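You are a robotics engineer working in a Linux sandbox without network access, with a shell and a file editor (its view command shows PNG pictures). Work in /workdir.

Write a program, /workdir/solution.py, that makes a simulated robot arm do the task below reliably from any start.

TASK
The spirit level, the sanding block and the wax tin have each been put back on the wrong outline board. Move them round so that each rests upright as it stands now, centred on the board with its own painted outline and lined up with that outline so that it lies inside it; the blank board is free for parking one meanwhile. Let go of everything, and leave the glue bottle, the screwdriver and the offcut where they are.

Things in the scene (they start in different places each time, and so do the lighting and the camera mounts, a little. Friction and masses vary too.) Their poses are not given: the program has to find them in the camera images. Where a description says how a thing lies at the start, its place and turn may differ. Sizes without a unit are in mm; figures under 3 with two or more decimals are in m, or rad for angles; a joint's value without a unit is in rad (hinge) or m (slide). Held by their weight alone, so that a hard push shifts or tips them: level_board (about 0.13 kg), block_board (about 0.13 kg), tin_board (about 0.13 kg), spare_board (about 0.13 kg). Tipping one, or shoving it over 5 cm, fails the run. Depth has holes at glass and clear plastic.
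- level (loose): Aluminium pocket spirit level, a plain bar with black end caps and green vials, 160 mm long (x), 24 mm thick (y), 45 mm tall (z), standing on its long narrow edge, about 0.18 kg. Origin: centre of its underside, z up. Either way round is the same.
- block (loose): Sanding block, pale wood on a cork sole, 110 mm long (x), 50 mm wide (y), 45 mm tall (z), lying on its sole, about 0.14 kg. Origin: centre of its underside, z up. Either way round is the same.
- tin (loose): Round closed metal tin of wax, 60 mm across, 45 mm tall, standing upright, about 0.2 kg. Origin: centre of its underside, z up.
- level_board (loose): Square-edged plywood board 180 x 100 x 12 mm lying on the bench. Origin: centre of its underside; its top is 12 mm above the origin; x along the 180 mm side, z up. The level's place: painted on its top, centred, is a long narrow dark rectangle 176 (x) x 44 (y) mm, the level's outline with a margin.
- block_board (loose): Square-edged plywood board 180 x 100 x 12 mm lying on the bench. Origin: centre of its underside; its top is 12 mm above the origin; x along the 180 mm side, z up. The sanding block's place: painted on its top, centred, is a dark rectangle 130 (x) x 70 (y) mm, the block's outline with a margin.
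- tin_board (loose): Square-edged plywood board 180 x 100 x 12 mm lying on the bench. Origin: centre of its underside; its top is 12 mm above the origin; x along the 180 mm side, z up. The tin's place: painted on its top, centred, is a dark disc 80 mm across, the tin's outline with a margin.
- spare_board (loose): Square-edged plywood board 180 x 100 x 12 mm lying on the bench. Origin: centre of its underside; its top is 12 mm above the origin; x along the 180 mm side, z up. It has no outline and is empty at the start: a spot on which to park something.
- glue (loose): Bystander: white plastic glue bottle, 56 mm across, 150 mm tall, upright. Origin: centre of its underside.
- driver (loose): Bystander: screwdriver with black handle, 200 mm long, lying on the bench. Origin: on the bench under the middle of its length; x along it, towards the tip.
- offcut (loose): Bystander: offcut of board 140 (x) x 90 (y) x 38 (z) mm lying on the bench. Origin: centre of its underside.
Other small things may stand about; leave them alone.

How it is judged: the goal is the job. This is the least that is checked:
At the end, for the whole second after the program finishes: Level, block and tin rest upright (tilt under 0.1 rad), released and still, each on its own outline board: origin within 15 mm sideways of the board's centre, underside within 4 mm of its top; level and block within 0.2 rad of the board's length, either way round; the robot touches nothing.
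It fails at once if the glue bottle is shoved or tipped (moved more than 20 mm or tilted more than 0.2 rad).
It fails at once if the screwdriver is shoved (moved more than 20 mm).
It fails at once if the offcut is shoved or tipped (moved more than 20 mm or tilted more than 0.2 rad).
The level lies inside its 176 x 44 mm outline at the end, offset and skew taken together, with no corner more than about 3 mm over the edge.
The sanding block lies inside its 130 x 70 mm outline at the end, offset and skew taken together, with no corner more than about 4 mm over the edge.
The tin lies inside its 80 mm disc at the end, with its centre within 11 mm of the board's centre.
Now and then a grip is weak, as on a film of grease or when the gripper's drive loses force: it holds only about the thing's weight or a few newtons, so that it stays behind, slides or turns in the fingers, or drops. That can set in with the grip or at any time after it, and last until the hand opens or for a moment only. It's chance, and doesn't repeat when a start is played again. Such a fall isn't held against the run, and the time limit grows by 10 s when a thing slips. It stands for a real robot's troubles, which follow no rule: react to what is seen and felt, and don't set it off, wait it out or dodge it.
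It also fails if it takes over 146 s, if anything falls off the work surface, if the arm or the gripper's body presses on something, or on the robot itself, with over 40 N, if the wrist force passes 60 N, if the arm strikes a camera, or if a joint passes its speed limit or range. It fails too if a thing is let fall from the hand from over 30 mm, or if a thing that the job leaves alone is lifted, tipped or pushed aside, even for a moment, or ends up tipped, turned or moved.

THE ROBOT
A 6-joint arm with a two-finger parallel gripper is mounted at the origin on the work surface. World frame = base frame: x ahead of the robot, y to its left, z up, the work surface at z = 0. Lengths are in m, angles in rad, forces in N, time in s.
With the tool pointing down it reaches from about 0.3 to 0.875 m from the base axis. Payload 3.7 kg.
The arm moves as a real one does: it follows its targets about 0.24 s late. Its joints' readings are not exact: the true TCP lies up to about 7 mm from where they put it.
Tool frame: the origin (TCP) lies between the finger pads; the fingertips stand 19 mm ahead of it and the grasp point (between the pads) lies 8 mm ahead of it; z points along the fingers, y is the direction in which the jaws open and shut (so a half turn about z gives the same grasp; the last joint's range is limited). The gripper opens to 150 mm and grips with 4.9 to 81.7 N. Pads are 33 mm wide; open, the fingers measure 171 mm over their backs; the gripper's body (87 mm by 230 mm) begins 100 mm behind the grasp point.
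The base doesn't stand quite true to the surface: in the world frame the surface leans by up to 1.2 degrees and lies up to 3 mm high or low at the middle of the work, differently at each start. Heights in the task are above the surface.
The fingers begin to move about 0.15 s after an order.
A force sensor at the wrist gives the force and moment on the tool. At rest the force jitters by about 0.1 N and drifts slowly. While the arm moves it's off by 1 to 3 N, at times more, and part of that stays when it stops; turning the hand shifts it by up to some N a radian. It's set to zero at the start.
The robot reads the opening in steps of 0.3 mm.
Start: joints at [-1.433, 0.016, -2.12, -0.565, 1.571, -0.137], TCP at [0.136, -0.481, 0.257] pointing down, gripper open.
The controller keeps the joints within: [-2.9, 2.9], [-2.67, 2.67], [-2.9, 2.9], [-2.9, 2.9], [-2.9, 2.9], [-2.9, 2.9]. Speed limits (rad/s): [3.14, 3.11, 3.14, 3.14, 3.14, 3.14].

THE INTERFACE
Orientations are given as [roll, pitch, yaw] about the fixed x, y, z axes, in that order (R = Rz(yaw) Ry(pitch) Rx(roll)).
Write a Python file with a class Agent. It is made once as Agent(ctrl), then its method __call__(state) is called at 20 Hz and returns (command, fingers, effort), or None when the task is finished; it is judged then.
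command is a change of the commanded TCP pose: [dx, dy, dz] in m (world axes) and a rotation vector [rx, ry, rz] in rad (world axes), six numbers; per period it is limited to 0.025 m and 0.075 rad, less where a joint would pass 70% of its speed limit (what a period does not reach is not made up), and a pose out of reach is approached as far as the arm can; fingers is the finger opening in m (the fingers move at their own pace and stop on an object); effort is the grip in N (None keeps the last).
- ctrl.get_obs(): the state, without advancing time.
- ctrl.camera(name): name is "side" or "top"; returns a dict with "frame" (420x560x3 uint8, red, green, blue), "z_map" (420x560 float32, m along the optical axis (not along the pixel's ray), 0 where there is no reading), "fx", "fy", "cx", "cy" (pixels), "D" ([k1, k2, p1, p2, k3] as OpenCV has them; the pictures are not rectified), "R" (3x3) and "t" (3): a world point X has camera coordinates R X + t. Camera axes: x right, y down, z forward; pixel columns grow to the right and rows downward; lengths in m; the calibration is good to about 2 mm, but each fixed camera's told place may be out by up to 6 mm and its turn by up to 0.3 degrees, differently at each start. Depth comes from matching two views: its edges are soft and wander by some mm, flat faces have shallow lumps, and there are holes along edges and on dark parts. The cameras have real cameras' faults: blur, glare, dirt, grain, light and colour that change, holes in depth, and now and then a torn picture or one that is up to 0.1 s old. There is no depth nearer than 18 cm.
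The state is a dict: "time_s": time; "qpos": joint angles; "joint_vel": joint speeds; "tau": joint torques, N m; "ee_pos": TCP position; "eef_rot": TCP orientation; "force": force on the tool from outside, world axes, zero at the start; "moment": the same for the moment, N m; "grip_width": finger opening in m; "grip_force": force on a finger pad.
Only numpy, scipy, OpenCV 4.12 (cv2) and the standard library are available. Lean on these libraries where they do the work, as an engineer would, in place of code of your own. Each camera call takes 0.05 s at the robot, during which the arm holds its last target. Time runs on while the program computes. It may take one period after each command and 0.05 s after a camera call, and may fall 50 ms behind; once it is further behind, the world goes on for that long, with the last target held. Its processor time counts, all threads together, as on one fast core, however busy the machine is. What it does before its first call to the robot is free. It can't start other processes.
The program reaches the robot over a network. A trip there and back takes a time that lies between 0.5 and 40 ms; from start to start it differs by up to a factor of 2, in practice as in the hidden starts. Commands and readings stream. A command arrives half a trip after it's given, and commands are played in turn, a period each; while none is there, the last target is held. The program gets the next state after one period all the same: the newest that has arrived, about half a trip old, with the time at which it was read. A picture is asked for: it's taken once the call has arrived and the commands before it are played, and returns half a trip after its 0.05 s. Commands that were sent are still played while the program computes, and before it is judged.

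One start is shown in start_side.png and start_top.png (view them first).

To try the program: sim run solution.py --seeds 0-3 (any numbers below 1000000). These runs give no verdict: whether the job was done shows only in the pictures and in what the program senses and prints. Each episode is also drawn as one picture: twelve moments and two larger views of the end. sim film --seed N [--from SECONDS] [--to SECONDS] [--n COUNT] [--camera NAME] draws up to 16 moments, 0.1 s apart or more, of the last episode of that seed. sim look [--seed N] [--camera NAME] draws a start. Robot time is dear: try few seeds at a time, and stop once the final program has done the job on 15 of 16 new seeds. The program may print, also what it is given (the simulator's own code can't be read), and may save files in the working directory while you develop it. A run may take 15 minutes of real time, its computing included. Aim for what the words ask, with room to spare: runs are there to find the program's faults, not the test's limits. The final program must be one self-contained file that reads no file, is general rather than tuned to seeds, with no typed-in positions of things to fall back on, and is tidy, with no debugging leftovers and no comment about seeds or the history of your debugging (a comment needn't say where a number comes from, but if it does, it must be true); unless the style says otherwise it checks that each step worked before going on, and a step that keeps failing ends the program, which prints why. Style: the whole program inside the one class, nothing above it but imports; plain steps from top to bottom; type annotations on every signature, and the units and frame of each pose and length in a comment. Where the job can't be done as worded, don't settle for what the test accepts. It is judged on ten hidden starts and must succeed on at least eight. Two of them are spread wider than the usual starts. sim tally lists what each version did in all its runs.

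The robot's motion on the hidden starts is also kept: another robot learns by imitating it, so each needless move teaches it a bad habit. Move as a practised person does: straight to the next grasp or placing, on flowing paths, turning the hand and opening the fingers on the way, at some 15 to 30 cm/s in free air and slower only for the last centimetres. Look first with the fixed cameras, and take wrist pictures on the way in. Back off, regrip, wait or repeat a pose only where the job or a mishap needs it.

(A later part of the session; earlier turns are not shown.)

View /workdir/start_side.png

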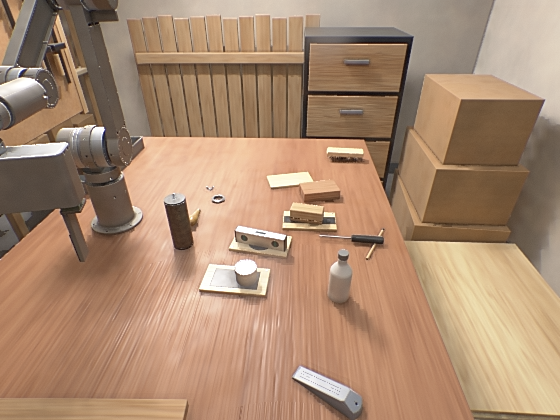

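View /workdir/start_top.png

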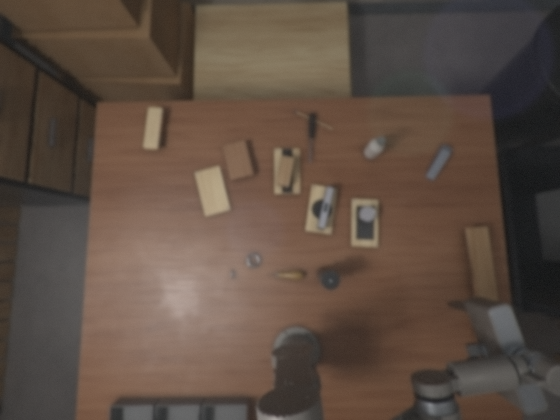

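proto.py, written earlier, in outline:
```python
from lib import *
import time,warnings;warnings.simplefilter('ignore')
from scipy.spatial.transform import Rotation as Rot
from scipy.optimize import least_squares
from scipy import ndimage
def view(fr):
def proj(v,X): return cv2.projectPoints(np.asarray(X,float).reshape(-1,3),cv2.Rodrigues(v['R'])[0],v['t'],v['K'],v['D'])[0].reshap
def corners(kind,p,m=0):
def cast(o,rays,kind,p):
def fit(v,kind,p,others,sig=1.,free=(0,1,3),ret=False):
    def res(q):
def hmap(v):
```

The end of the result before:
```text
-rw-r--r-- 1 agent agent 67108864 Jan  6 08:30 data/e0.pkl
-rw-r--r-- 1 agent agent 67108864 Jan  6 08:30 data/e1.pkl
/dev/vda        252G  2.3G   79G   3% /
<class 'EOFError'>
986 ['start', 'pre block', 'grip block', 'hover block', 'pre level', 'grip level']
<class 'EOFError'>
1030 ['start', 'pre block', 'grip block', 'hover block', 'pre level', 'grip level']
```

```bash
cd /workdir; python3 -c "import matplotlib" ; cat > v4.py <<'E'
from proto import *
log,pics=pickle.load(open('data/r0.pkl','rb'))
np.set_printoptions(suppress=True,precision=1,linewidth=200)
for i,(s,p,w) in enumerate(log[:300]):
    if p is None or (i<95 and i%3): continue
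    print(i,'%.2f'%s['time_s'],p[:3]*1000,(s['ee_pos']-p[:3])*1000,s['force'],s['moment']*100,'%.0f %.1f %.1f'%(w*1000,s['grip_width']*1000,s['grip_force']))
T=[]
for k in(0,1):
    log,pics=pickle.load(open(f'data/r{k}.pkl','rb'))
    for tag,s,r in (pics[2],pics[3],pics[5]):
        row=[]
        for c in('top','side'):
            v=view(r[c]);u=proj(v,s['ee_pos']+[0,0,.06])[0].astype(int);sl=np.s_[u[1]-70:u[1]+70,u[0]-70:u[0]+70]
            h=cv2.applyColorMap(np.clip(v['P'][...,2]/.3*255,0,255).astype(np.uint8),cv2.COLORMAP_TURBO);h[v['z']==0]=0
            row+=[v['rgb'].astype(np.uint8)[...,::-1][sl],h[sl]]
        T.append(cv2.resize(np.hstack(row),None,fx=2.5,fy=2.5,interpolation=cv2.INTER_CUBIC))
cv2.imwrite('a.png',np.vstack(T))
E
python3 v4.py
```

View /workdir/a.png

```text
3 1.12 [ 136.8 -478.9  256.6] [-1.2 -1.8  0.2] [-0.1  0.2 -0. ] [-0.1  0.3  0.2] 100 149.9 0.0
6 1.27 [ 140.4 -473.7  256.1] [-4.4 -6.5  0.6] [-0.2 -0.  -0.2] [-2.2  1.4 -0.2] 100 133.5 0.0
9 1.42 [ 146.1 -465.2  255.3] [ -7.8 -11.6   1.2] [-0.5 -0.  -0.7] [-0.7  1.5 -0.1] 100 107.6 0.0
12 1.57 [ 153.9 -453.8  254.3] [-10.9 -16.6   2. ] [-0.7 -0.1  0. ] [-1.5  1.5  0. ] 100 100.4 0.0
15 1.72 [ 163.5 -439.6  253. ] [-14.  -21.3   2.6] [ 0.2  1.  -0.1] [-1.5  1.1  0.2] 100 100.1 0.0
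18 1.87 [ 174.8 -422.9  251.5] [-16.9 -25.7   3.1] [ 0.4 -0.4  0.1] [-1.   1.8  0. ] 100 100.1 0.0
21 2.02 [ 187.7 -404.   249.7] [-19.5 -29.8   3.5] [-0.2 -0.3  0.2] [-1.   2.6  0.6] 100 100.1 0.0
24 2.17 [ 201.9 -383.   247.8] [-21.8 -33.4   3.9] [-1.  -0.1 -0.6] [-0.9  1.7  0. ] 100 100.1 0.0
27 2.32 [ 217.4 -360.2  245.7] [-23.9 -36.7   4.2] [-1.   1.5  1.9] [-0.2  1.6  0.7] 100 100.1 0.0
30 2.47 [ 233.9 -335.9  243.5] [-25.7 -39.6   4.5] [-0.5  0.5  0.1] [-0.4  2.   0.2] 100 100.1 0.0
33 2.62 [ 251.4 -310.2  241.1] [-27.3 -42.1   4.7] [-0.7 -0.4 -0.4] [-0.5  2.2  0.2] 100 100.1 0.0
36 2.77 [ 269.5 -283.4  238.7] [-28.6 -44.2   4.9] [ 0.9  1.9 -1.6] [-0.6  2.2 -0. ] 100 100.1 0.0
39 2.92 [ 288.3 -255.8  236.1] [-29.7 -46.    5.1] [ 0.9 -0.1 -0.4] [0.4 2.5 0.1] 100 100.1 0.0
42 3.07 [ 307.5 -227.5  233.5] [-30.6 -47.4   5.2] [-1.   1.   0.4] [-0.3  2.6  0.6] 100 100.1 0.0
45 3.22 [ 326.9 -198.9  230.9] [-31.2 -48.4   5.3] [-1.5 -1.7  0.8] [0.8 2.7 0.3] 100 100.1 0.0
48 3.37 [ 346.5 -170.1  228.3] [-31.5 -48.9   5.7] [-1.1 -1.3 -0.2] [0.1 3.4 0.4] 100 100.1 0.0
51 3.52 [ 366.  -141.4  225.6] [-31.6 -49.2   6.3] [ 0.   0.8 -1.2] [1.4 4.3 0.3] 100 100.1 0.0
54 3.67 [ 385.3 -112.9  223. ] [-32.  -48.6   5.6] [-1.8 -0.3 -0.8] [1.3 4.5 1. ] 100 100.1 0.0
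57 3.82 [404.2 -85.1 220.5] [-31.8 -47.9   5.4] [ 0.5  0.  -0.3] [0.5 3.4 0.3] 100 100.1 0.0
60 3.97 [422.6 -58.  218. ] [-31.2 -46.9   5.5] [-1.7 -0.2 -0.6] [1.2 4.9 0.9] 100 100.1 0.0
63 4.12 [440.2 -31.9 215.6] [-30.4 -45.5   5.4] [-0.7 -1.4  0.3] [0.6 4.2 0.6] 100 100.1 0.0
66 4.27 [457.1  -7.1 213.3] [-29.2 -43.6   5.3] [-1.  -1.4  0.8] [1.3 5.1 0. ] 100 100.1 0.0
69 4.42 [472.9  16.2 211.2] [-27.8 -41.3   5.1] [-3.1  0.3  0.2] [1.1 4.9 0.5] 100 100.1 0.0
72 4.57 [487.6  37.8 209.2] [-26.1 -38.6   4.9] [-0.7  0.3 -0.9] [0.4 5.1 0.9] 100 100.1 0.0
75 4.72 [500.9  57.5 207.4] [-24.2 -35.5   4.7] [-2.1 -1.1  0.1] [0.5 5.2 0.5] 100 100.1 0.0
78 4.87 [512.8  74.9 205.8] [-21.9 -31.9   4.3] [-1.1 -0.9  0.3] [0.6 6.3 0.9] 100 100.1 0.0
81 5.02 [523.   90.  204.4] [-18.7 -28.2   3.8] [-0.9 -1.3 -0.3] [1.2 5.2 0.7] 100 100.1 0.0
84 5.17 [531.4 102.3 203.3] [-15.3 -24.    3.4] [-2.6 -2.3 -1.7] [0.1 5.  1.6] 100 100.1 0.0
87 5.32 [537.8 111.8 202.4] [-12.1 -19.4   2.9] [-1.3 -0.6 -1.2] [0.8 5.3 0.9] 100 100.1 0.0
90 5.47 [542.1 118.2 201.8] [ -8.9 -14.3   2.2] [-2.4 -0.6  0. ] [1.3 5.7 1.3] 100 100.1 0.0
93 5.62 [544.1 121.1 201.6] [-5.3 -8.9  1.6] [-2.2  0.2  0.3] [1.5 6.  1.4] 100 100.1 0.0
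95 5.72 [544.3 121.3 200.4] [-3.  -5.2  2.3] [-1.6 -1.1  0.4] [1.5 5.2 1.2] 100 100.1 0.0
96 5.77 [544.3 121.3 197.3] [-2.1 -3.9  5.3] [-1.4 -0.8  0.1] [1.  5.4 1.3] 100 100.1 0.0
97 5.82 [544.3 121.3 192.4] [-1.4 -2.8  9.9] [-1.6 -0.6  0.5] [1.  4.9 1. ] 100 100.1 0.0
98 5.87 [544.3 121.3 185.9] [-1.2 -2.2 15.6] [-1.9 -0.9  0.2] [0.5 7.9 1.3] 100 100.1 0.0
99 5.92 [544.3 121.3 178.1] [-0.4 -1.6 22.4] [-1.5 -0.6  1. ] [0.2 7.  1.3] 100 100.1 0.0
100 5.97 [544.3 121.3 169.1] [ 0.5 -1.2 29.5] [-0.9 -0.6  1.9] [-0.1  4.7  1.4] 100 100.1 0.0
101 6.02 [544.3 121.3 159.3] [ 1.  -1.  35.7] [-1.8 -0.1  1.4] [-0.1  5.5  1.3] 100 100.1 0.0
102 6.07 [544.3 121.3 148.7] [ 1.  -0.8 40.9] [-2.1  0.3  1.3] [-0.2  6.2  1.3] 100 100.1 0.0
103 6.12 [544.3 121.3 137.7] [ 1.  -0.8 45.3] [-2.4 -0.   0.7] [-0.7  7.5  1.5] 100 100.1 0.0
104 6.17 [544.3 121.3 126.5] [ 1.1 -0.7 49. ] [-2.9 -1.1  1.4] [-0.3  6.3  1.2] 100 100.1 0.0
105 6.22 [544.3 121.3 115.3] [ 1.2 -0.6 51.6] [-2.4 -2.6  1.2] [-0.8  6.2  1.6] 100 100.1 0.0
106 6.27 [544.3 121.3 104.3] [ 1.3 -0.6 53.3] [-3.6 -1.5  0.6] [-0.8  7.   1.6] 100 100.1 0.0
107 6.32 [544.3 121.3  93.8] [ 1.3 -0.6 53.8] [-3.5 -1.8  1.4] [-0.2  6.8  1.1] 100 100.1 0.0
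108 6.37 [544.3 121.3  83.9] [ 1.3 -0.6 53.3] [-2.8 -1.3 -0.1] [-0.1  6.4  1. ] 100 100.1 0.0
109 6.42 [544.3 121.3  75. ] [ 1.3 -0.6 51.6] [-3.6  0.  -1. ] [-0.4  6.7  1.3] 100 100.1 0.0
110 6.47 [544.3 121.3  67.1] [ 1.2 -0.6 48.8] [-3.1 -1.3 -0.1] [-0.4  6.2  0.8] 100 100.1 0.0
111 6.52 [544.3 121.3  60.6] [ 1.  -0.6 44.9] [-4. -2. -1.] [-0.2  5.7  0.4] 100 100.1 0.0
112 6.57 [544.3 121.3  55.7] [ 0.9 -0.6 39.8] [-3.5 -2.1 -0.6] [-0.8  6.2  1.2] 100 100.1 0.0
113 6.62 [544.3 121.3  52.6] [ 0.6 -0.7 33.6] [-2.2 -0.3 -0.5] [0.6 6.5 1.3] 100 100.1 0.0
114 6.67 [544.3 121.3  51.5] [ 0.3 -0.7 26.3] [-0.3 -0.9 -0.7] [-0.3  6.3  1.3] 100 100.1 0.0
115 6.72 [544.3 121.3  51.5] [ 0.  -0.7 19. ] [-0.9 -1.3  0.5] [-0.4  6.1  1.2] 100 100.1 0.0
116 6.77 [544.3 121.3  51.5] [-0.3 -0.7 13.1] [-2.  -0.9 -1. ] [-1.   6.4  1.1] 100 100.1 0.0
117 6.82 [544.3 121.3  51.5] [-0.6 -0.8  8.6] [-1.7 -0.9 -1. ] [-1.   6.6  1. ] 100 100.1 0.0
118 6.87 [544.3 121.3  51.5] [-0.6 -0.8  5.7] [-1.8 -0.5  0.3] [0.1 7.1 1.6] 100 100.1 0.0
119 6.92 [544.3 121.3  51.5] [-0.3 -0.7  4.1] [-2.7 -0.4  0.2] [-0.3  7.1  1.1] 100 100.1 0.0
120 6.97 [544.3 121.3  51.5] [ 0.  -0.7  3.3] [-2.1 -0.6  0. ] [-0.5  6.9  1.5] 100 100.1 0.0
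121 7.02 [544.3 121.3  51.5] [ 0.3 -0.6  2.8] [-2.1 -0.5  0.1] [0.1 6.9 1.2] 100 100.1 0.0
122 7.07 [544.3 121.3  51.5] [ 0.4 -0.5  2.6] [-2.1 -0.6  0.2] [-0.8  6.3  1.3] 100 100.1 0.0
123 7.49 [544.3 121.3  51.5] [ 0.2 -0.5  1. ] [-2.  -0.4  0.1] [-0.6  6.8  1.1] 0 100.1 0.0
124 7.54 [544.3 121.3  51.5] [ 0.2 -0.5  0.9] [-1.8 -0.1  0.1] [-0.5  6.3  1.1] 0 100.1 0.0
125 7.59 [544.3 121.3  51.5] [ 0.1 -0.5  0.9] [-1.9 -0.5 -0. ] [-0.5  6.6  1.2] 0 100.1 0.0
126 7.64 [544.3 121.3  51.5] [ 0.1 -0.5  0.8] [-1.8 -0.5  0. ] [-0.8  5.9  1.2] 0 98.0 0.0
127 7.69 [544.3 121.3  51.5] [ 0.1 -0.5  0.8] [-1.7 -0.3  0. ] [-0.5  6.2  0.9] 0 91.5 0.0
128 7.74 [544.3 121.3  51.5] [ 0.1 -0.5  0.8] [-1.9 -0.4  0.1] [-0.4  6.2  1.1] 0 83.7 0.0
129 7.79 [544.3 121.3  51.5] [ 0.1 -0.5  0.8] [-1.8 -0.4 -0.1] [-0.5  6.5  1.4] 0 75.1 0.0
130 7.84 [544.3 121.3  51.5] [ 0.1 -0.5  0.8] [-1.8 -0.5  0.1] [-0.2  5.8  0.7] 0 66.5 0.0
131 7.89 [544.3 121.3  51.5] [ 0.1 -0.5  0.8] [-1.7 -0.5  0. ] [-0.7  6.4  0.9] 0 57.5 0.0
132 7.94 [544.3 121.3  51.5] [ 0.1 -0.5  0.8] [-1.8 -0.4  0.4] [-2.6  3.6  2.2] 0 50.1 25.0
133 7.99 [544.3 121.3  51.5] [ 0.1 -0.5  0.8] [-1.9 -0.6 -0. ] [2.1 4.8 0. ] 0 50.1 24.9
134 8.04 [544.3 121.3  51.5] [ 0.1 -0.5  0.8] [-2.  -0.4 -0.1] [0.8 5.1 0.6] 0 50.1 24.9
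135 8.09 [544.3 121.3  51.5] [ 0.1 -0.5  0.8] [-1.9 -0.4  0. ] [0.6 5.4 0.2] 0 50.1 24.9
136 8.14 [544.3 121.3  51.5] [ 0.1 -0.5  0.8] [-1.8 -0.5  0.2] [ 1.   5.7 -0.3] 0 50.1 24.9
137 8.19 [544.3 121.3  51.5] [ 0.1 -0.5  0.8] [-1.8 -0.4  0.2] [0.8 4.2 0.3] 0 50.1 24.9
138 8.24 [544.3 121.3  51.5] [ 0.1 -0.5  0.8] [-1.9 -0.5  0.1] [ 0.7  5.3 -0.1] 0 50.1 24.9
139 8.29 [544.3 121.3  51.5] [ 0.1 -0.5  0.8] [-1.9 -0.4 -0.1] [1.7 5.3 0.1] 0 50.1 24.9
140 8.34 [544.3 121.3  51.5] [ 0.1 -0.5  0.8] [-1.9 -0.4  0.1] [ 1.3  5.4 -0.5] 0 50.1 24.9
141 8.39 [544.3 121.3  51.5] [ 0.1 -0.5  0.8] [-1.9 -0.6 -0. ] [1.  5.  0.4] 0 50.1 24.9
142 8.44 [544.3 121.3  51.5] [ 0.1 -0.5  0.8] [-2.  -0.4 -0. ] [1.8 4.9 0.2] 0 50.1 24.9
143 8.88 [544.3 121.3  53.4] [ 0.1 -0.5 -1.1] [-1.9 -0.6 -0.2] [ 1.2  5.3 -0.2] 0 50.1 24.9
144 8.93 [544.3 121.3  58.5] [ 0.1 -0.5 -6.2] [-1.9 -0.5  0.1] [1.2 4.7 0.3] 0 50.1 24.9
145 8.97 [544.3 121.3  66.1] [  0.1  -0.5 -13.8] [-1.4 -0.6 -0.8] [ 3.2 -1.4  0.2] 0 50.1 24.9
146 9.03 [544.3 121.3  75.6] [ -0.4  -0.6 -23.1] [-1.7 -0.6 -1.3] [-0.2  2.8  0.7] 0 50.1 24.9
147 9.07 [544.3 121.3  86.1] [ -1.5  -0.6 -32.4] [-2.3 -1.  -2.1] [-0.9  6.7  1.1] 0 50.1 24.9
148 9.12 [544.3 121.3  97. ] [ -2.1  -0.7 -39.9] [-2.  -0.8 -1.9] [-0.6  8.1  0.9] 0 50.1 24.9
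149 9.18 [544.3 121.3 107.5] [ -2.1  -0.7 -44.7] [-2.1 -0.8 -2.4] [-0.2  5.4  1.3] 0 50.1 24.9
150 9.22 [544.3 121.3 116.9] [ -1.6  -0.7 -46.8] [-2.5 -0.8 -3.4] [-0.4  5.2  1.6] 0 50.1 24.9
151 9.28 [544.3 121.3 124.6] [ -1.1  -0.6 -45.9] [-1.7 -0.6 -1.2] [-0.8  5.   0.8] 0 50.1 24.9
152 9.32 [544.3 121.3 129.7] [ -0.6  -0.6 -41.8] [-1.1 -0.4 -1.5] [-0.9  5.1  1.2] 0 50.1 24.9
153 9.38 [544.3 121.3 131.5] [ -0.1  -0.5 -34.3] [-2.1 -0.6 -0.6] [-0.6  5.6  1.1] 0 50.1 24.9
154 9.43 [544.2 120.3 131.5] [  0.3   0.5 -25.4] [-1.5  0.   1. ] [-0.4  5.8  1.4] 0 50.1 24.9
155 9.47 [544.2 117.4 131.5] [  0.8   3.5 -17.5] [-1.9 -1.1  0.4] [-1.5  4.9  1.2] 0 50.1 24.9
156 9.53 [544.2 112.8 131.4] [  1.1   8.1 -11.3] [-1.9 -0.1 -0.8] [-0.7  4.2  1.1] 0 50.1 24.9
157 9.57 [544.1 106.7 131.4] [ 1. 14. -7.] [-1.3 -0.1 -0.7] [4.6 6.  0.8] 0 50.1 24.9
158 9.62 [544.   99.3 131.3] [ 0.8 20.3 -4.3] [-0.8  0.1 -0.2] [6.6 6.1 0.9] 0 50.1 24.9
159 9.68 [543.9  90.8 131.2] [ 0.6 26.4 -2.7] [-1.7 -0.4 -0.5] [7.  9.7 0.8] 0 50.1 24.9
160 9.72 [543.7  81.3 131. ] [ 0.8 32.3 -1.5] [-2.4  0.3 -2. ] [7.7 5.  1.1] 0 50.1 24.9
161 9.78 [543.6  71.  130.9] [ 1.  37.5 -0.7] [-1.8  0.6 -1.2] [6.9 4.7 1.4] 0 50.1 24.9
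162 9.82 [543.5  60.2 130.8] [ 1.  42.  -0.3] [-1.1  0.4 -1.4] [5.8 4.9 0.7] 0 50.1 24.9
163 9.88 [543.3  49.  130.6] [ 0.8 45.8 -0.1] [-2.6  0.5 -1. ] [5.3 4.8 0.8] 0 50.1 24.9
164 9.93 [543.2  37.6 130.5] [ 0.5 48.8 -0.2] [-2.2  0.8 -2.4] [4.6 5.2 0.9] 0 50.1 24.9
165 9.97 [543.   26.3 130.3] [ 0.4 51.  -0.1] [-4.1  1.  -1.8] [3.2 6.8 0.9] 0 50.1 24.9
166 10.03 [542.9  15.1 130.2] [ 0.5 52.5 -0. ] [-2.1  2.  -3.3] [2.6 5.9 1. ] 0 50.1 24.9
167 10.07 [542.7   4.2 130.1] [ 0.5 53.1  0.1] [-1.9  1.2 -1.6] [1.7 5.4 1.1] 0 50.1 24.9
168 10.12 [542.6  -6.  129.9] [ 0.6 52.7  0.2] [-1.6  0.4 -2.6] [1.  5.3 0.9] 0 50.1 24.9
169 10.18 [542.5 -15.5 129.8] [ 0.6 51.5  0.2] [-2.5  1.2 -1.1] [-1.   4.3  0.7] 0 50.1 24.9
170 10.22 [542.4 -24.1 129.7] [ 0.6 49.3  0.2] [-4.1  1.  -0.7] [-1.6  5.2  0.8] 0 50.1 24.9
171 10.28 [542.3 -31.5 129.6] [ 0.5 46.2  0.1] [-3.6 -1.3 -1.1] [-2.9  4.9  0.6] 0 50.1 24.9
172 10.32 [542.2 -37.6 129.5] [ 0.5 42.1  0.1] [-1.  -1.1 -1.6] [-3.5  5.4  1.6] 0 50.1 24.9
173 10.38 [542.1 -42.2 129.5] [ 0.3 37.1  0.1] [-2.  -1.6 -2.1] [-4.4  5.3  1.1] 0 50.1 24.9
174 10.43 [542.1 -45.1 129.4] [ 0.2 31.1  0.1] [-1.5 -0.7 -1.1] [-5.7  4.9  1.2] 0 50.1 24.9
175 10.47 [542.1 -46.1 129.4] [ 0.1 24.2  0.2] [-1.1 -1.  -0.8] [-7.   5.1  1.5] 0 50.1 24.9
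176 10.53 [542.1 -46.1 127.2] [-0.1 17.5  2.6] [-1.7 -1.5 -0.5] [-8.8  5.4  1. ] 0 50.1 24.9
177 10.57 [542.1 -46.1 121.2] [-0.3 12.1  8.6] [-2.1 -1.6 -0.7] [-8.4  7.   1.5] 0 50.1 24.9
178 10.62 [542.1 -46.1 112.6] [-0.1  8.1 17.4] [-1.4 -1.6 -0.9] [-7.3  9.   1.2] 0 50.1 24.9
179 10.68 [542.1 -46.1 102.3] [ 0.6  5.3 27.2] [-1.5 -1.3  0.7] [-6.3  5.8  1.3] 0 50.1 24.9
180 10.72 [542.1 -46.1  91.5] [ 1.4  3.3 36.1] [-1.2 -1.3  0.3] [-4.1  3.9  1.1] 0 50.1 24.9
181 10.78 [542.1 -46.1  81.3] [ 1.9  2.  42.1] [-2.8 -1.7  0.5] [-3.1  5.1  0.9] 0 50.1 24.9
182 10.82 [542.1 -46.1  72.6] [ 1.9  1.3 44.4] [-2.1 -2.2 -0.9] [-1.6  6.   1.3] 0 50.1 24.9
183 10.88 [542.1 -46.1  66.7] [ 1.7  0.8 42.5] [-2.3 -1.5 -0.8] [-0.9  6.   1.6] 0 50.1 24.9
184 10.93 [542.1 -46.1  64.4] [ 1.4  0.4 36. ] [-1.  -2.  -1.7] [-1.3  5.5  1. ] 0 50.1 24.9
185 10.97 [542.1 -46.1  64.4] [ 1.   0.3 27.2] [-1.6 -1.2 -1.3] [-0.7  4.5  1.1] 0 50.1 24.9
186 11.03 [542.1 -46.1  64.4] [ 0.3  0.2 19.2] [-1.4 -1.6 -1.3] [-0.6  5.   0.7] 0 50.1 24.9
187 11.07 [542.1 -46.1  64.4] [-0.3  0.2 12.8] [-1.9 -0.4 -3.2] [-0.3  6.   0.6] 0 50.1 24.9
188 11.12 [542.1 -46.1  64.4] [-0.6  0.2  8.2] [-2.6 -0.9 -2.1] [-0.4  6.3  1.3] 0 50.1 24.9
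189 11.18 [542.1 -46.1  64.4] [-0.6  0.1  5.4] [-2.9 -0.1 -2.4] [-0.   6.   1.3] 0 50.1 24.9
190 11.22 [542.1 -46.1  64.4] [-0.3 -0.   4. ] [-1.8 -0.2 -1.6] [-0.6  5.2  1.2] 0 50.1 24.9
191 11.28 [542.1 -46.1  64.4] [ 0.1 -0.2  3.3] [-2.3 -0.4 -1.2] [-0.2  5.4  1.1] 0 50.1 24.9
192 11.32 [542.1 -46.1  64.4] [ 0.4 -0.3  2.9] [-2.3 -0.6 -1.3] [-0.7  4.9  1. ] 0 50.1 24.9
193 11.76 [542.1 -46.1  63.7] [ 0.2 -0.5  1.8] [-1.9 -0.4 -1.2] [-0.4  5.6  0.9] 0 50.1 24.9
194 11.81 [542.1 -46.1  62.9] [ 0.2 -0.5  2.5] [-1.9 -0.4 -1.2] [-0.   5.5  1.4] 0 50.1 24.9
195 11.86 [542.1 -46.1  62.2] [ 0.2 -0.5  3.1] [-2.  -0.4 -0.9] [0.4 5.5 1.2] 0 50.1 24.9
196 11.91 [542.1 -46.1  61.4] [ 0.2 -0.5  3.6] [-1.7 -0.5 -0.9] [0.  5.7 1.7] 0 50.1 24.9
197 11.96 [542.1 -46.1  60.7] [ 0.2 -0.5  4. ] [-1.4 -0.5 -1.3] [-0.1  4.6  0.9] 0 50.1 24.9
198 12.01 [542.1 -46.1  59.9] [ 0.2 -0.5  4.2] [-1.8 -0.7 -1.6] [-0.7  4.8  0.8] 0 50.1 24.9
199 12.06 [542.1 -46.1  59.2] [ 0.1 -0.5  4.2] [-1.7 -0.1 -1.5] [-0.   5.4  1.1] 0 50.1 24.9
200 12.11 [542.1 -46.1  58.4] [ 0.1 -0.5  4.3] [-1.7 -0.6 -1.3] [0.3 5.2 1.3] 0 50.1 24.9
201 12.16 [542.1 -46.1  57.7] [ 0.1 -0.5  4.3] [-1.7 -0.2 -1.6] [0.2 5.3 0.8] 0 50.1 24.9
202 12.21 [542.1 -46.1  56.9] [ 0.1 -0.5  4.3] [-1.9 -0.7 -1. ] [0.1 4.9 1. ] 0 50.1 24.9
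203 12.26 [542.1 -46.1  56.2] [ 0.  -0.5  4.3] [-1.8  0.2 -1.2] [0.2 5.5 0.9] 0 50.1 24.9
204 12.31 [542.1 -46.1  55.4] [ 0.  -0.5  4.4] [-1.9 -0.4 -1.2] [-0.1  5.6  1.3] 0 50.1 24.9
205 12.36 [542.1 -46.1  54.7] [ 0.1 -0.5  4.4] [-1.6  0.  -1.6] [0.4 5.2 1.6] 0 50.1 24.9
206 12.41 [542.1 -46.1  53.9] [ 0.1 -0.5  4.4] [-2.3 -0.  -1.3] [-0.6  4.9  1.3] 0 50.1 24.9
207 12.46 [542.1 -46.1  53.2] [ 0.1 -0.5  4.4] [-2.3 -0.  -1. ] [-0.2  5.4  0.6] 0 50.1 24.9
208 12.51 [542.1 -46.1  52.4] [ 0.1 -0.5  4.4] [-1.9  0.3 -1.5] [0.1 4.4 1.1] 0 50.1 24.9
209 12.56 [542.1 -46.1  51.7] [ 0.1 -0.5  4.4] [-1.8  0.1 -1.2] [0.2 5.4 0.9] 0 50.1 24.9
210 12.61 [542.1 -46.1  50.9] [ 0.1 -0.5  4.5] [-2.   0.1 -1.1] [0.4 4.8 1.6] 0 50.1 24.9
211 12.66 [542.1 -46.1  50.2] [ 0.1 -0.5  4.5] [-1.7 -0.4 -0.9] [-0.2  4.7  1.4] 0 50.1 24.9
212 12.71 [542.1 -46.1  49.4] [ 0.1 -0.5  4.5] [-1.9 -0.7 -1. ] [-0.4  5.   1.2] 0 50.1 24.9
213 12.76 [542.1 -46.1  48.7] [ 0.1 -0.5  4.5] [-2.  -0.4 -1. ] [-0.2  5.   1.2] 0 50.1 24.9
214 12.81 [542.1 -46.1  47.9] [ 0.1 -0.5  4.5] [-1.8  0.  -1.2] [0.8 5.1 0.1] 0 50.1 24.9
215 12.86 [542.1 -46.1  47.2] [ 0.1 -0.5  4.5] [-2.  -0.4 -1.4] [-0.1  4.7  1.4] 0 50.1 24.9
216 12.91 [542.1 -46.1  46.4] [ 0.1 -0.5  4.5] [-1.8 -0.6 -1.4] [0.  5.5 1.2] 0 50.1 24.9
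217 12.96 [542.1 -46.1  45.7] [ 0.3 -0.6  4.8] [-6.1  0.1 12.2] [ 24.8 109.1   4.3] 0 50.1 24.9
218 13.01 [542.1 -46.1  45.7] [ 0.9 -0.7  4.7] [-7.5  0.3 14.9] [ 35.7 150.2   2. ] 0 50.1 24.9
219 13.06 [542.1 -46.1  45.7] [ 1.5 -0.8  4.7] [-9.3  1.3 20.2] [ 36.4 203.4   2. ] 0 50.1 24.8
220 13.11 [542.1 -46.1  45.7] [ 1.9 -0.9  4.7] [-10.5   2.2  24.3] [ 40.8 244.9   2.4] 0 50.1 24.8
221 13.16 [542.1 -46.1  45.7] [ 2.3 -1.   4.7] [-12.5   1.8  28.2] [ 48.2 286.6   4.6] 0 50.1 24.8
222 13.21 [542.1 -46.1  45.7] [ 2.5 -1.1  4.7] [-12.2   1.6  28.4] [ 51.8 277.    9.2] 0 50.1 24.9
223 13.26 [542.1 -46.1  45.7] [ 2.7 -1.1  4.6] [-12.8   2.1  29.7] [ 54.3 296.8   4.1] 0 50.1 24.9
224 13.31 [542.1 -46.1  45.7] [ 2.8 -1.1  4.6] [-14.1   1.9  31.4] [ 60.2 324.   13.8] 0 50.1 24.9
225 13.36 [542.1 -46.1  45.7] [ 2.8 -1.1  4.6] [-14.9   2.3  31.9] [ 61.5 338.1   5.4] 0 50.1 24.9
226 13.41 [542.1 -46.1  45.7] [ 2.9 -1.1  4.6] [-12.6   1.6  29.4] [ 52.5 282.8   3.7] 100 50.1 24.9
227 13.46 [542.1 -46.1  45.7] [ 2.9 -1.1  4.6] [-11.8   1.5  27.7] [ 49.  250.8  25.9] 100 50.1 25.0
228 13.51 [542.1 -46.1  45.7] [ 2.9 -1.1  4.6] [-14.2   1.9  31.6] [ 65.1 316.9  15.8] 100 50.1 24.9
229 13.56 [542.1 -46.1  45.7] [ 2.4 -1.   3.9] [-3.7  0.1 -0.4] [ 4.  23.3  1.3] 100 52.1 0.0
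230 13.61 [542.1 -46.1  45.7] [ 1.5 -0.9  2.6] [-1.9 -0.4 -0.1] [-1.6  6.5  1.4] 100 58.4 0.0
231 13.66 [542.1 -46.1  45.7] [ 0.9 -0.7  1.6] [-1.9 -0.7 -0.2] [-0.6  7.   1.4] 100 66.5 0.0
232 13.71 [542.1 -46.1  45.7] [ 0.6 -0.7  1.1] [-2.1 -0.5 -0.1] [-0.4  7.5  1.4] 100 74.8 0.0
233 13.76 [542.1 -46.1  45.7] [ 0.4 -0.6  0.9] [-1.8 -0.5  0. ] [-0.6  6.2  1.2] 100 83.7 0.0
234 13.81 [542.1 -46.1  45.7] [ 0.3 -0.6  0.8] [-2.1 -0.5  0.1] [-0.3  5.6  1. ] 100 92.4 0.0
235 13.86 [542.1 -46.1  45.7] [ 0.3 -0.6  0.8] [-2.  -0.6 -0. ] [-0.   6.   1.5] 100 97.4 0.0
236 13.91 [542.1 -46.1  45.7] [ 0.2 -0.6  0.7] [-1.8 -0.5  0.2] [-0.1  6.   1. ] 100 98.9 0.0
237 13.96 [542.1 -46.1  45.7] [ 0.2 -0.6  0.7] [-2.2 -0.5  0.4] [-0.1  5.6  0.5] 100 99.5 0.0
238 14.01 [542.1 -46.1  45.7] [ 0.1 -0.6  0.6] [-2.  -0.4  0.2] [-0.1  6.   1.6] 100 99.8 0.0
239 14.06 [542.1 -46.1  45.7] [ 0.1 -0.6  0.6] [-1.8 -0.3  0.1] [-0.1  6.7  1.5] 100 99.8 0.0
240 14.11 [542.1 -46.1  47.7] [ 0.1 -0.6 -1.5] [-1.8 -0.3  0.2] [0.2 6.2 0.5] 100 100.1 0.0
241 14.16 [542.1 -46.1  53.4] [ 0.1 -0.5 -7.1] [-1.7 -0.3  0.2] [-0.5  5.4  1. ] 100 100.1 0.0
242 14.21 [542.1 -46.1  61.6] [ -0.3  -0.5 -15.6] [-1.5 -0.5  0.2] [-0.5  5.   1.1] 100 100.1 0.0
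243 14.26 [542.1 -46.1  71.6] [ -1.   -0.3 -25.4] [-1.7 -0.7 -1.1] [-0.5  5.2  1.1] 100 100.1 0.0
244 14.31 [542.1 -46.1  82.6] [ -1.8  -0.1 -34.6] [-2.1  0.  -0.7] [0.  6.7 0.6] 100 100.1 0.0
245 14.36 [542.1 -46.1  93.5] [ -2.2  -0.1 -41.6] [-2.2 -0.7 -1.2] [-0.4  7.1  1. ] 100 100.1 0.0
246 14.41 [542.1 -46.1 103.5] [ -2.1  -0.1 -45.5] [-0.9 -1.  -0.9] [-0.7  6.5  0.6] 100 100.1 0.0
247 14.46 [542.1 -46.1 111.8] [ -1.6  -0.2 -46.1] [-1.9 -0.6 -0.8] [-0.2  5.2  1.2] 100 100.1 0.0
248 14.51 [542.1 -46.1 117.4] [ -1.1  -0.3 -42.9] [-1.6 -0.1  1.5] [-0.4  5.8  1.5] 100 100.1 0.0
249 14.56 [542.1 -46.1 119.4] [ -0.5  -0.4 -35.7] [-1.2 -0.5  0.1] [-0.1  5.7  1.5] 100 100.1 0.0
250 14.61 [542.2 -46.8 119.4] [ -0.1   0.2 -26.6] [-1.7 -1.1  1.1] [-0.   5.1  1. ] 74 100.1 0.0
251 14.66 [542.5 -48.9 119.4] [  0.1   2.2 -18.5] [-2.8 -0.8  0.7] [-0.8  5.8  0.9] 74 100.1 0.0
252 14.71 [543.  -52.3 119.4] [ -0.1   5.4 -12. ] [-1.8 -0.4  1.1] [0.4 5.9 1.3] 74 100.1 0.0
253 14.76 [543.8 -56.9 119.3] [-0.7  9.7 -7.5] [-2.1 -0.1  1.3] [2.1 6.4 0.2] 74 98.0 0.0
254 14.81 [544.6 -62.5 119.2] [-1.7 14.4 -4.6] [-1.6  0.6  1.2] [3.2 6.9 1.2] 74 91.5 0.0
255 14.86 [545.7 -69.2 119.1] [-2.8 19.4 -3. ] [-2.6 -0.3 -0.3] [4.2 7.3 1.2] 74 83.7 0.0
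256 14.91 [546.9 -76.8 119. ] [-3.9 24.4 -2. ] [-2.7 -0.5 -0.5] [4.5 7.4 0.8] 74 77.5 0.0
257 14.96 [548.2 -85.2 118.9] [-4.8 29.1 -1.5] [-2.4 -0.2  0.4] [4.8 6.5 1. ] 74 75.1 0.0
258 15.01 [549.6 -94.3 118.8] [-5.5 33.5 -0.6] [-2.7 -0.7 -0.6] [4.8 7.4 0.4] 74 74.5 0.0
259 15.06 [ 551.1 -104.   118.7] [-5.9 37.5  0.3] [-2.3  0.4  1.1] [3.5 6.4 0.9] 74 74.2 0.0
260 15.11 [ 552.7 -114.3  118.6] [-6.3 41.2  0.9] [-2.4  1.2  1.1] [3.6 6.8 1.1] 74 73.9 0.0
261 15.16 [ 554.4 -125.   118.4] [-6.7 44.4  1.1] [-3.1  1.1 -0.1] [3.  6.4 1.5] 74 73.9 0.0
262 15.21 [ 556.1 -136.   118.3] [-7.1 47.2  1.2] [-2.3 -0.3  0.3] [3.  6.2 0.9] 74 73.9 0.0
263 15.26 [ 557.8 -147.2  118.1] [-7.4 49.7  1.2] [-2.2 -0.1 -0.6] [2.2 6.8 0.9] 74 73.9 0.0
264 15.31 [ 559.6 -158.6  118. ] [-7.7 51.6  1.3] [-3.4  0.1 -0.9] [2.5 6.4 0.8] 74 73.9 0.0
265 15.36 [ 561.4 -170.1  117.8] [-7.8 53.2  1.3] [-1.2 -1.1 -0.8] [2.  5.7 1.2] 74 73.9 0.0
266 15.41 [ 563.2 -181.5  117.7] [-8.  54.2  1.3] [-1.5 -1.3  1.9] [1.8 6.  1.2] 74 73.9 0.0
267 15.46 [ 564.9 -192.7  117.6] [-8.  54.8  1.3] [-1.   1.2  1. ] [1.8 5.9 1.5] 74 73.9 0.0
268 15.51 [ 566.6 -203.7  117.4] [-8.  54.9  1.3] [-1.7 -0.7  0.4] [0.6 5.9 1.5] 74 73.9 0.0
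269 15.56 [ 568.3 -214.4  117.3] [-7.9 54.5  1.3] [-1.8 -1.7  0.1] [0.6 5.3 1.5] 74 73.9 0.0
270 15.61 [ 569.9 -224.7  117.1] [-7.8 53.7  1.3] [-0.3 -0.9  0.2] [0.4 4.7 1.2] 74 73.9 0.0
271 15.66 [ 571.4 -234.4  117. ] [-7.6 52.3  1.3] [ 0.3 -1.7 -0.7] [-0.4  5.3  1.2] 74 73.9 0.0
272 15.71 [ 572.8 -243.5  116.9] [-7.3 50.5  1.2] [-0.6 -0.7  1.4] [-0.6  5.3  0.6] 74 73.9 0.0
273 15.76 [ 574.1 -251.9  116.8] [-7.  48.2  1.2] [ 0.1 -0.6 -0.2] [-0.6  5.1  1. ] 74 73.9 0.0
274 15.81 [ 575.3 -259.5  116.7] [-6.6 45.4  1.2] [-1.6 -0.2  0.7] [-2.3  5.5  0.9] 74 73.9 0.0
275 15.86 [ 576.3 -266.1  116.6] [-6.2 42.   1.1] [-0.7  0.  -0.9] [-1.6  4.8  1.1] 74 73.9 0.0
276 15.91 [ 577.2 -271.8  116.5] [-5.7 38.3  1. ] [-0.3  0.4 -1.1] [-2.4  5.4  1.3] 74 73.9 0.0
277 15.96 [ 577.9 -276.4  116.5] [-5.1 34.   1. ] [-1.3 -0.  -0.8] [-3.8  5.5  1.5] 74 73.9 0.0
278 16.01 [ 578.5 -279.8  116.4] [-4.4 29.4  0.9] [-2.5 -0.6  1.2] [-3.9  5.5  0.2] 74 73.9 0.0
279 16.06 [ 578.8 -281.9  116.4] [-3.7 24.3  0.8] [-0.5 -1.4  0.4] [-4.   5.   0.9] 74 73.9 0.0
280 16.11 [ 578.9 -282.6  116.4] [-2.8 18.8  0.8] [-1.3 -0.7  0.8] [-4.6  4.6  1.4] 74 73.9 0.0
281 16.16 [ 578.9 -282.6  114. ] [-2.  13.6  3.2] [-1.6 -0.9  0.2] [-4.8  4.   1.4] 74 73.9 0.0
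282 16.21 [ 578.9 -282.6  107.6] [-1.4  9.4  9.6] [-1.3 -1.7 -0.4] [-4.4  4.7  0.5] 74 73.9 0.0
283 16.26 [ 578.9 -282.6   98.2] [-0.8  6.3 18.7] [-1.3 -1.   0. ] [-4.   5.8  0.9] 74 73.9 0.0
284 16.31 [ 578.9 -282.6   87.2] [-0.5  4.2 28.5] [-1.7 -1.2  0.6] [-2.6  6.8  1.1] 74 73.9 0.0
285 16.36 [ 578.9 -282.6   75.6] [-0.1  2.7 37.5] [-1.4 -1.2  0.6] [0.5 9.6 0.8] 74 73.9 0.0
286 16.41 [ 578.9 -282.6   64.5] [ 0.7  1.4 44.4] [-2.6 -1.4  1.9] [-0.5  3.8  0.3] 74 73.9 0.0
287 16.46 [ 578.9 -282.6   55.2] [ 1.2  0.5 47.3] [-2.5 -1.2  1.9] [-1.8  3.4  0.8] 74 73.9 0.0
288 16.51 [ 578.9 -282.6   48.8] [ 1.3  0.1 45.4] [-1.3  0.4  1.5] [-1.6  4.3  0.7] 74 73.9 0.0
289 16.56 [ 578.9 -282.6   46.4] [ 1.1 -0.  38.4] [-2.5 -0.9 -0.3] [-0.1  4.5  0.8] 74 73.9 0.0
290 16.61 [ 578.9 -282.6   46.4] [ 0.7  0.  28.9] [-1.5 -0.7 -0.4] [-1.   4.6  0.9] 74 73.9 0.0
291 16.66 [ 578.9 -282.6   46.4] [ 0.2  0.2 20.2] [-2.  -0.1 -0.1] [-0.5  4.9  1.3] 74 73.9 0.0
292 16.71 [ 578.9 -282.6   46.4] [-0.3  0.4 13.3] [-2.2  0.7 -0.8] [0.5 5.5 0.5] 74 73.9 0.0
293 16.76 [ 578.9 -282.6   46.4] [-0.5  0.5  8.5] [-2.1  0.3 -0.6] [1.  5.9 1.1] 74 73.9 0.0
294 16.81 [ 578.9 -282.6   46.4] [-0.4  0.3  5.6] [-1.6  0.  -0.1] [-0.1  5.   0.6] 74 73.9 0.0
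295 16.86 [ 578.9 -282.6   46.4] [-0.2  0.   4.2] [-1.3 -0.6  0. ] [0. 5. 1.] 74 73.9 0.0
296 16.91 [ 578.9 -282.6   46.4] [ 0.2 -0.2  3.5] [-1.2 -0.4 -0. ] [-0.4  4.2  0.2] 74 73.9 0.0
297 16.96 [ 578.9 -282.6   46.4] [ 0.4 -0.4  3.1] [-1.7 -0.6  0. ] [-0.8  4.8  0.7] 74 73.9 0.0
298 17.39 [ 578.9 -282.6   46.4] [ 0.2 -0.6  1.1] [-1.5 -0.5  0.1] [0.4 4.7 1. ] 0 73.9 0.0
299 17.44 [ 578.9 -282.6   46.4] [ 0.2 -0.6  1. ] [-1.7 -0.5 -0.1] [-0.7  5.7  1. ] 0 73.9 0.0
Traceback (most recent call last):
  File "<string>", line 1, in <module>
    import matplotlib
ModuleNotFoundError: No module named 'matplotlib'
```

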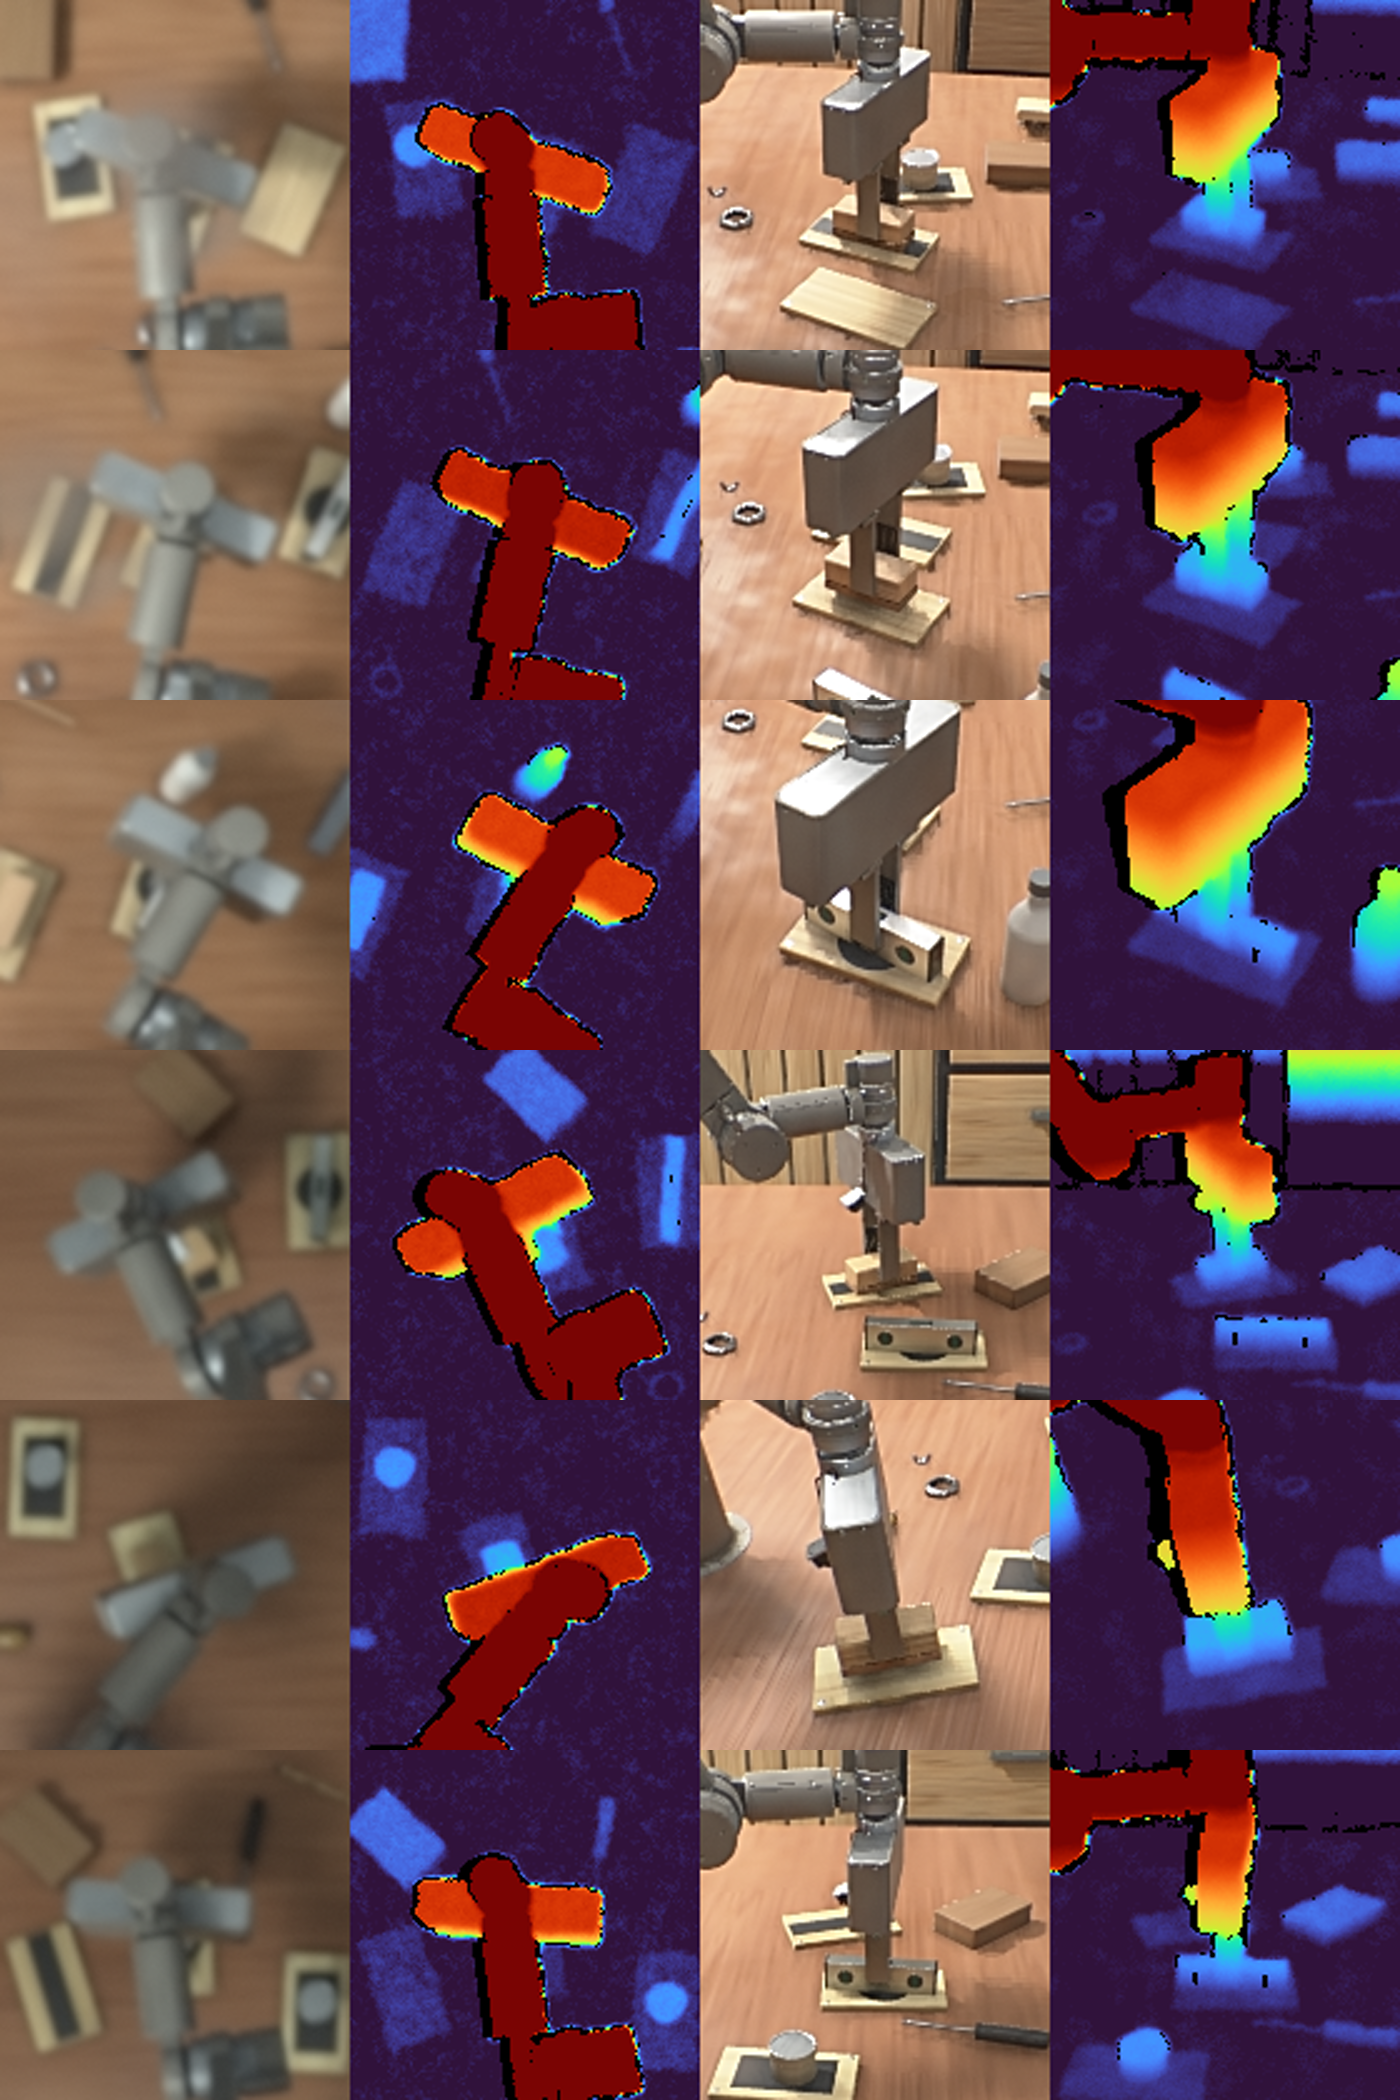

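```bash
cd /workdir; cat > p2.py <<'E'
from proto import *
from scipy.optimize import minimize
OUT={'level':(.176,.044),'block':(.13,.07),'tin':(.08,.08)}
def rim(L,W,rnd=False):
    if rnd:
        a=np.arange(0,6.28,.1);n=np.c_[np.cos(a),np.sin(a)];return n*L/2,n
    P=[];N=[]
    for s in(1,-1):
        for x in np.arange(-L/2+.006,L/2-.005,.004):P.append((x,s*W/2));N.append((0,s))
        for y in np.arange(-W/2+.006,W/2-.005,.004):P.append((s*L/2,y));N.append((s,0))
    return np.array(P),np.array(N,float)
def place(p,q,z=.012):
    c,s=np.cos(p[3]),np.sin(p[3]);return np.c_[q@[[c,s],[-s,c]]+p[:2],np.full(len(q),z)]
def cfit(v,p,kind,useout=True,lg=False):
    P,N=rim(.18,.1)
    if kind and useout:
        P2,N2=rim(*OUT[kind],kind=='tin')
        if kind=='level':
            m=N2[:,0]==0;P2,N2=P2[m],N2[m];m=(N[:,0]==0)|(abs(P[:,1])>.028);P,N=P[m],N[m]
        P,N=np.r_[P,P2],np.r_[N,-N2]
    g=cv2.GaussianBlur(v['rgb'][...,1],(0,0),.7)
    if lg:g=np.log(g+10)
    tall=cv2.dilate(((v['P'][...,2]>.024)&(v['z']>0)).astype(np.uint8),np.ones((5,5)))
    uv=proj(v,place(p,P));ok=tall[tuple(np.round(uv[:,::-1]).astype(int).T)]==0;P,N=P[ok],N[ok]
    Q=np.r_[P-N*.003,P+N*.003];sc=np.array([.002,.002,0,.02])
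    def f(x):
        uv=proj(v,place(p+np.insert(x,2,0)*sc,Q));a=ndimage.map_coordinates(g,uv[:,::-1].T,order=1).reshape(2,-1);d=a[0]-a[1]
        return -np.mean(d)
    r=minimize(f,np.zeros(3),method='Nelder-Mead',options=dict(initial_simplex=np.r_[np.zeros((1,3)),np.eye(3)],xatol=.05,fatol=1))
    return p+np.insert(r.x,2,0)*sc
def scene(d):
    import proto
    vt,vs=view(d['top']),view(d['side']);vv=dict(vt,z=np.where((np.hypot(vt['P'][...,0],vt['P'][...,1])<.86)&(abs(vt['P'][...,1])<.5),vt['z'],0))
    vv['P']=vt['P'].copy();vv['P'][vv['z']==0,2]=0;vv['z']=vt['z']
    th,bs,sc,H=detect(vv);al=[(k,p) for k,p in th.items()]+[('board',b) for b in bs];out={}
    for nm,v in(('top',vt),('side',vs)):
        al=list(al)
        for rep in range(2):
          for i,(k,p) in enumerate(al): al[i]=(k,fit(v,k,p,[x for j,x in enumerate(al) if j!=i and np.linalg.norm(x[1][:2]-p[:2])<.25]))
        out[nm]=al
    return vt,vs,out
def cmp(a,b):
    za=a[:,0]+1j*a[:,1];zb=b[:,0]+1j*b[:,1];ro=np.vdot(za-za.mean(),zb-zb.mean())/np.vdot(za-za.mean(),za-za.mean())
    r=zb-zb.mean()-(za-za.mean())*ro
    return np.c_[r.real*1000,r.imag*1000,np.degrees(b[:,3]-a[:,3]-np.angle(ro))]
if __name__=='__main__':
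  np.set_printoptions(suppress=True,precision=2,linewidth=200);S=[scene(load(s)) for s in range(12)]
  for uo,lg in((0,0),(1,0),(1,1)):
    E={k:[] for k in('dd','cc','tdc','sdc')}
    for vt,vs,out in S:
        R={}
        for nm,v in(('top',vt),('side',vs)):
            th=dict(out[nm][:3]);bs=[b for _,b in out[nm][3:]];kinds=[None]*4
            for k,o in(('level','tin'),('tin','block'),('block','level')): kinds[int(np.argmin([np.linalg.norm(b[:2]-th[k][:2]) for b in bs]))]=o
            R[nm]=np.array(bs),np.array([cfit(v,b,k,uo,lg) for b,k in zip(bs,kinds)])
        E['dd'].append(cmp(R['top'][0],R['side'][0]));E['cc'].append(cmp(R['top'][1],R['side'][1]))
        for k,n in(('tdc','top'),('sdc','side')):E[k].append((R[n][1]-R[n][0])[:,[0,1,3]]*[1000,1000,57.3])
    for k,e in E.items():e=np.vstack(e);print(uo,lg,k,'mean',e.mean(0),'sd',e.std(0),'max',abs(e).max(0))
  print(np.array(E['tdc']).mean(1));print(np.array(E['sdc']).mean(1))
E
python3 p2.py
```

```text
0 0 dd mean [ 0.   -0.    0.22] sd [1.39 1.04 1.65] max [3.27 2.5  5.04]
0 0 cc mean [0.   0.   0.04] sd [0.57 0.6  0.43] max [1.67 1.33 1.32]
0 0 tdc mean [-0.45  0.71 -0.09] sd [1.45 1.24 0.85] max [3.46 4.43 2.42]
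0 0 sdc mean [-0.55 -1.94 -0.1 ] sd [1.85 2.01 1.47] max [4.92 6.55 3.89]
1 0 dd mean [ 0.   -0.    0.22] sd [1.39 1.04 1.65] max [3.27 2.5  5.04]
1 0 cc mean [-0.    0.   -0.04] sd [0.43 0.57 0.44] max [1.14 1.28 1.3 ]
1 0 tdc mean [-0.16  0.51 -0.1 ] sd [1.22 0.98 0.84] max [3.45 2.84 2.42]
1 0 sdc mean [-0.4  -1.31 -0.17] sd [1.68 1.63 1.49] max [4.6  5.4  3.89]
1 1 dd mean [ 0.   -0.    0.22] sd [1.39 1.04 1.65] max [3.27 2.5  5.04]
1 1 cc mean [-0.   -0.   -0.01] sd [0.57 0.69 0.49] max [1.69 1.53 1.2 ]
1 1 tdc mean [-0.19  0.48 -0.11] sd [1.28 1.06 0.85] max [3.16 2.84 2.51]
1 1 sdc mean [-0.31 -1.61 -0.15] sd [1.64 1.7  1.46] max [4.54 5.41 4.02]
[[-1.03  1.27  0.21]
 [-0.33  0.17 -0.65]
 [ 0.61 -0.3   0.03]
 [ 0.37  1.37 -0.01]
 [-0.62  0.11 -0.15]
 [-0.3   1.39 -0.17]
 [ 0.21  0.22  0.01]
 [-0.32 -0.21  0.  ]
 [ 0.6  -0.18 -0.44]
 [ 0.03  1.48 -0.17]
 [-0.19  0.65  0.04]
 [-1.31 -0.18  0.03]]
[[ 0.2  -1.92  0.58]
 [-0.61 -2.57 -0.64]
 [-0.49 -1.5   0.66]
 [ 1.03 -1.27 -0.28]
 [-1.46 -2.49 -0.43]
 [-0.61 -2.26  0.18]
 [-1.03 -1.63 -0.21]
 [ 1.23 -0.93  1.21]
 [-1.38 -1.19 -0.84]
 [-0.99 -1.18 -1.6 ]
 [ 1.16 -1.53 -0.4 ]
 [-0.78 -0.86 -0.  ]]
```

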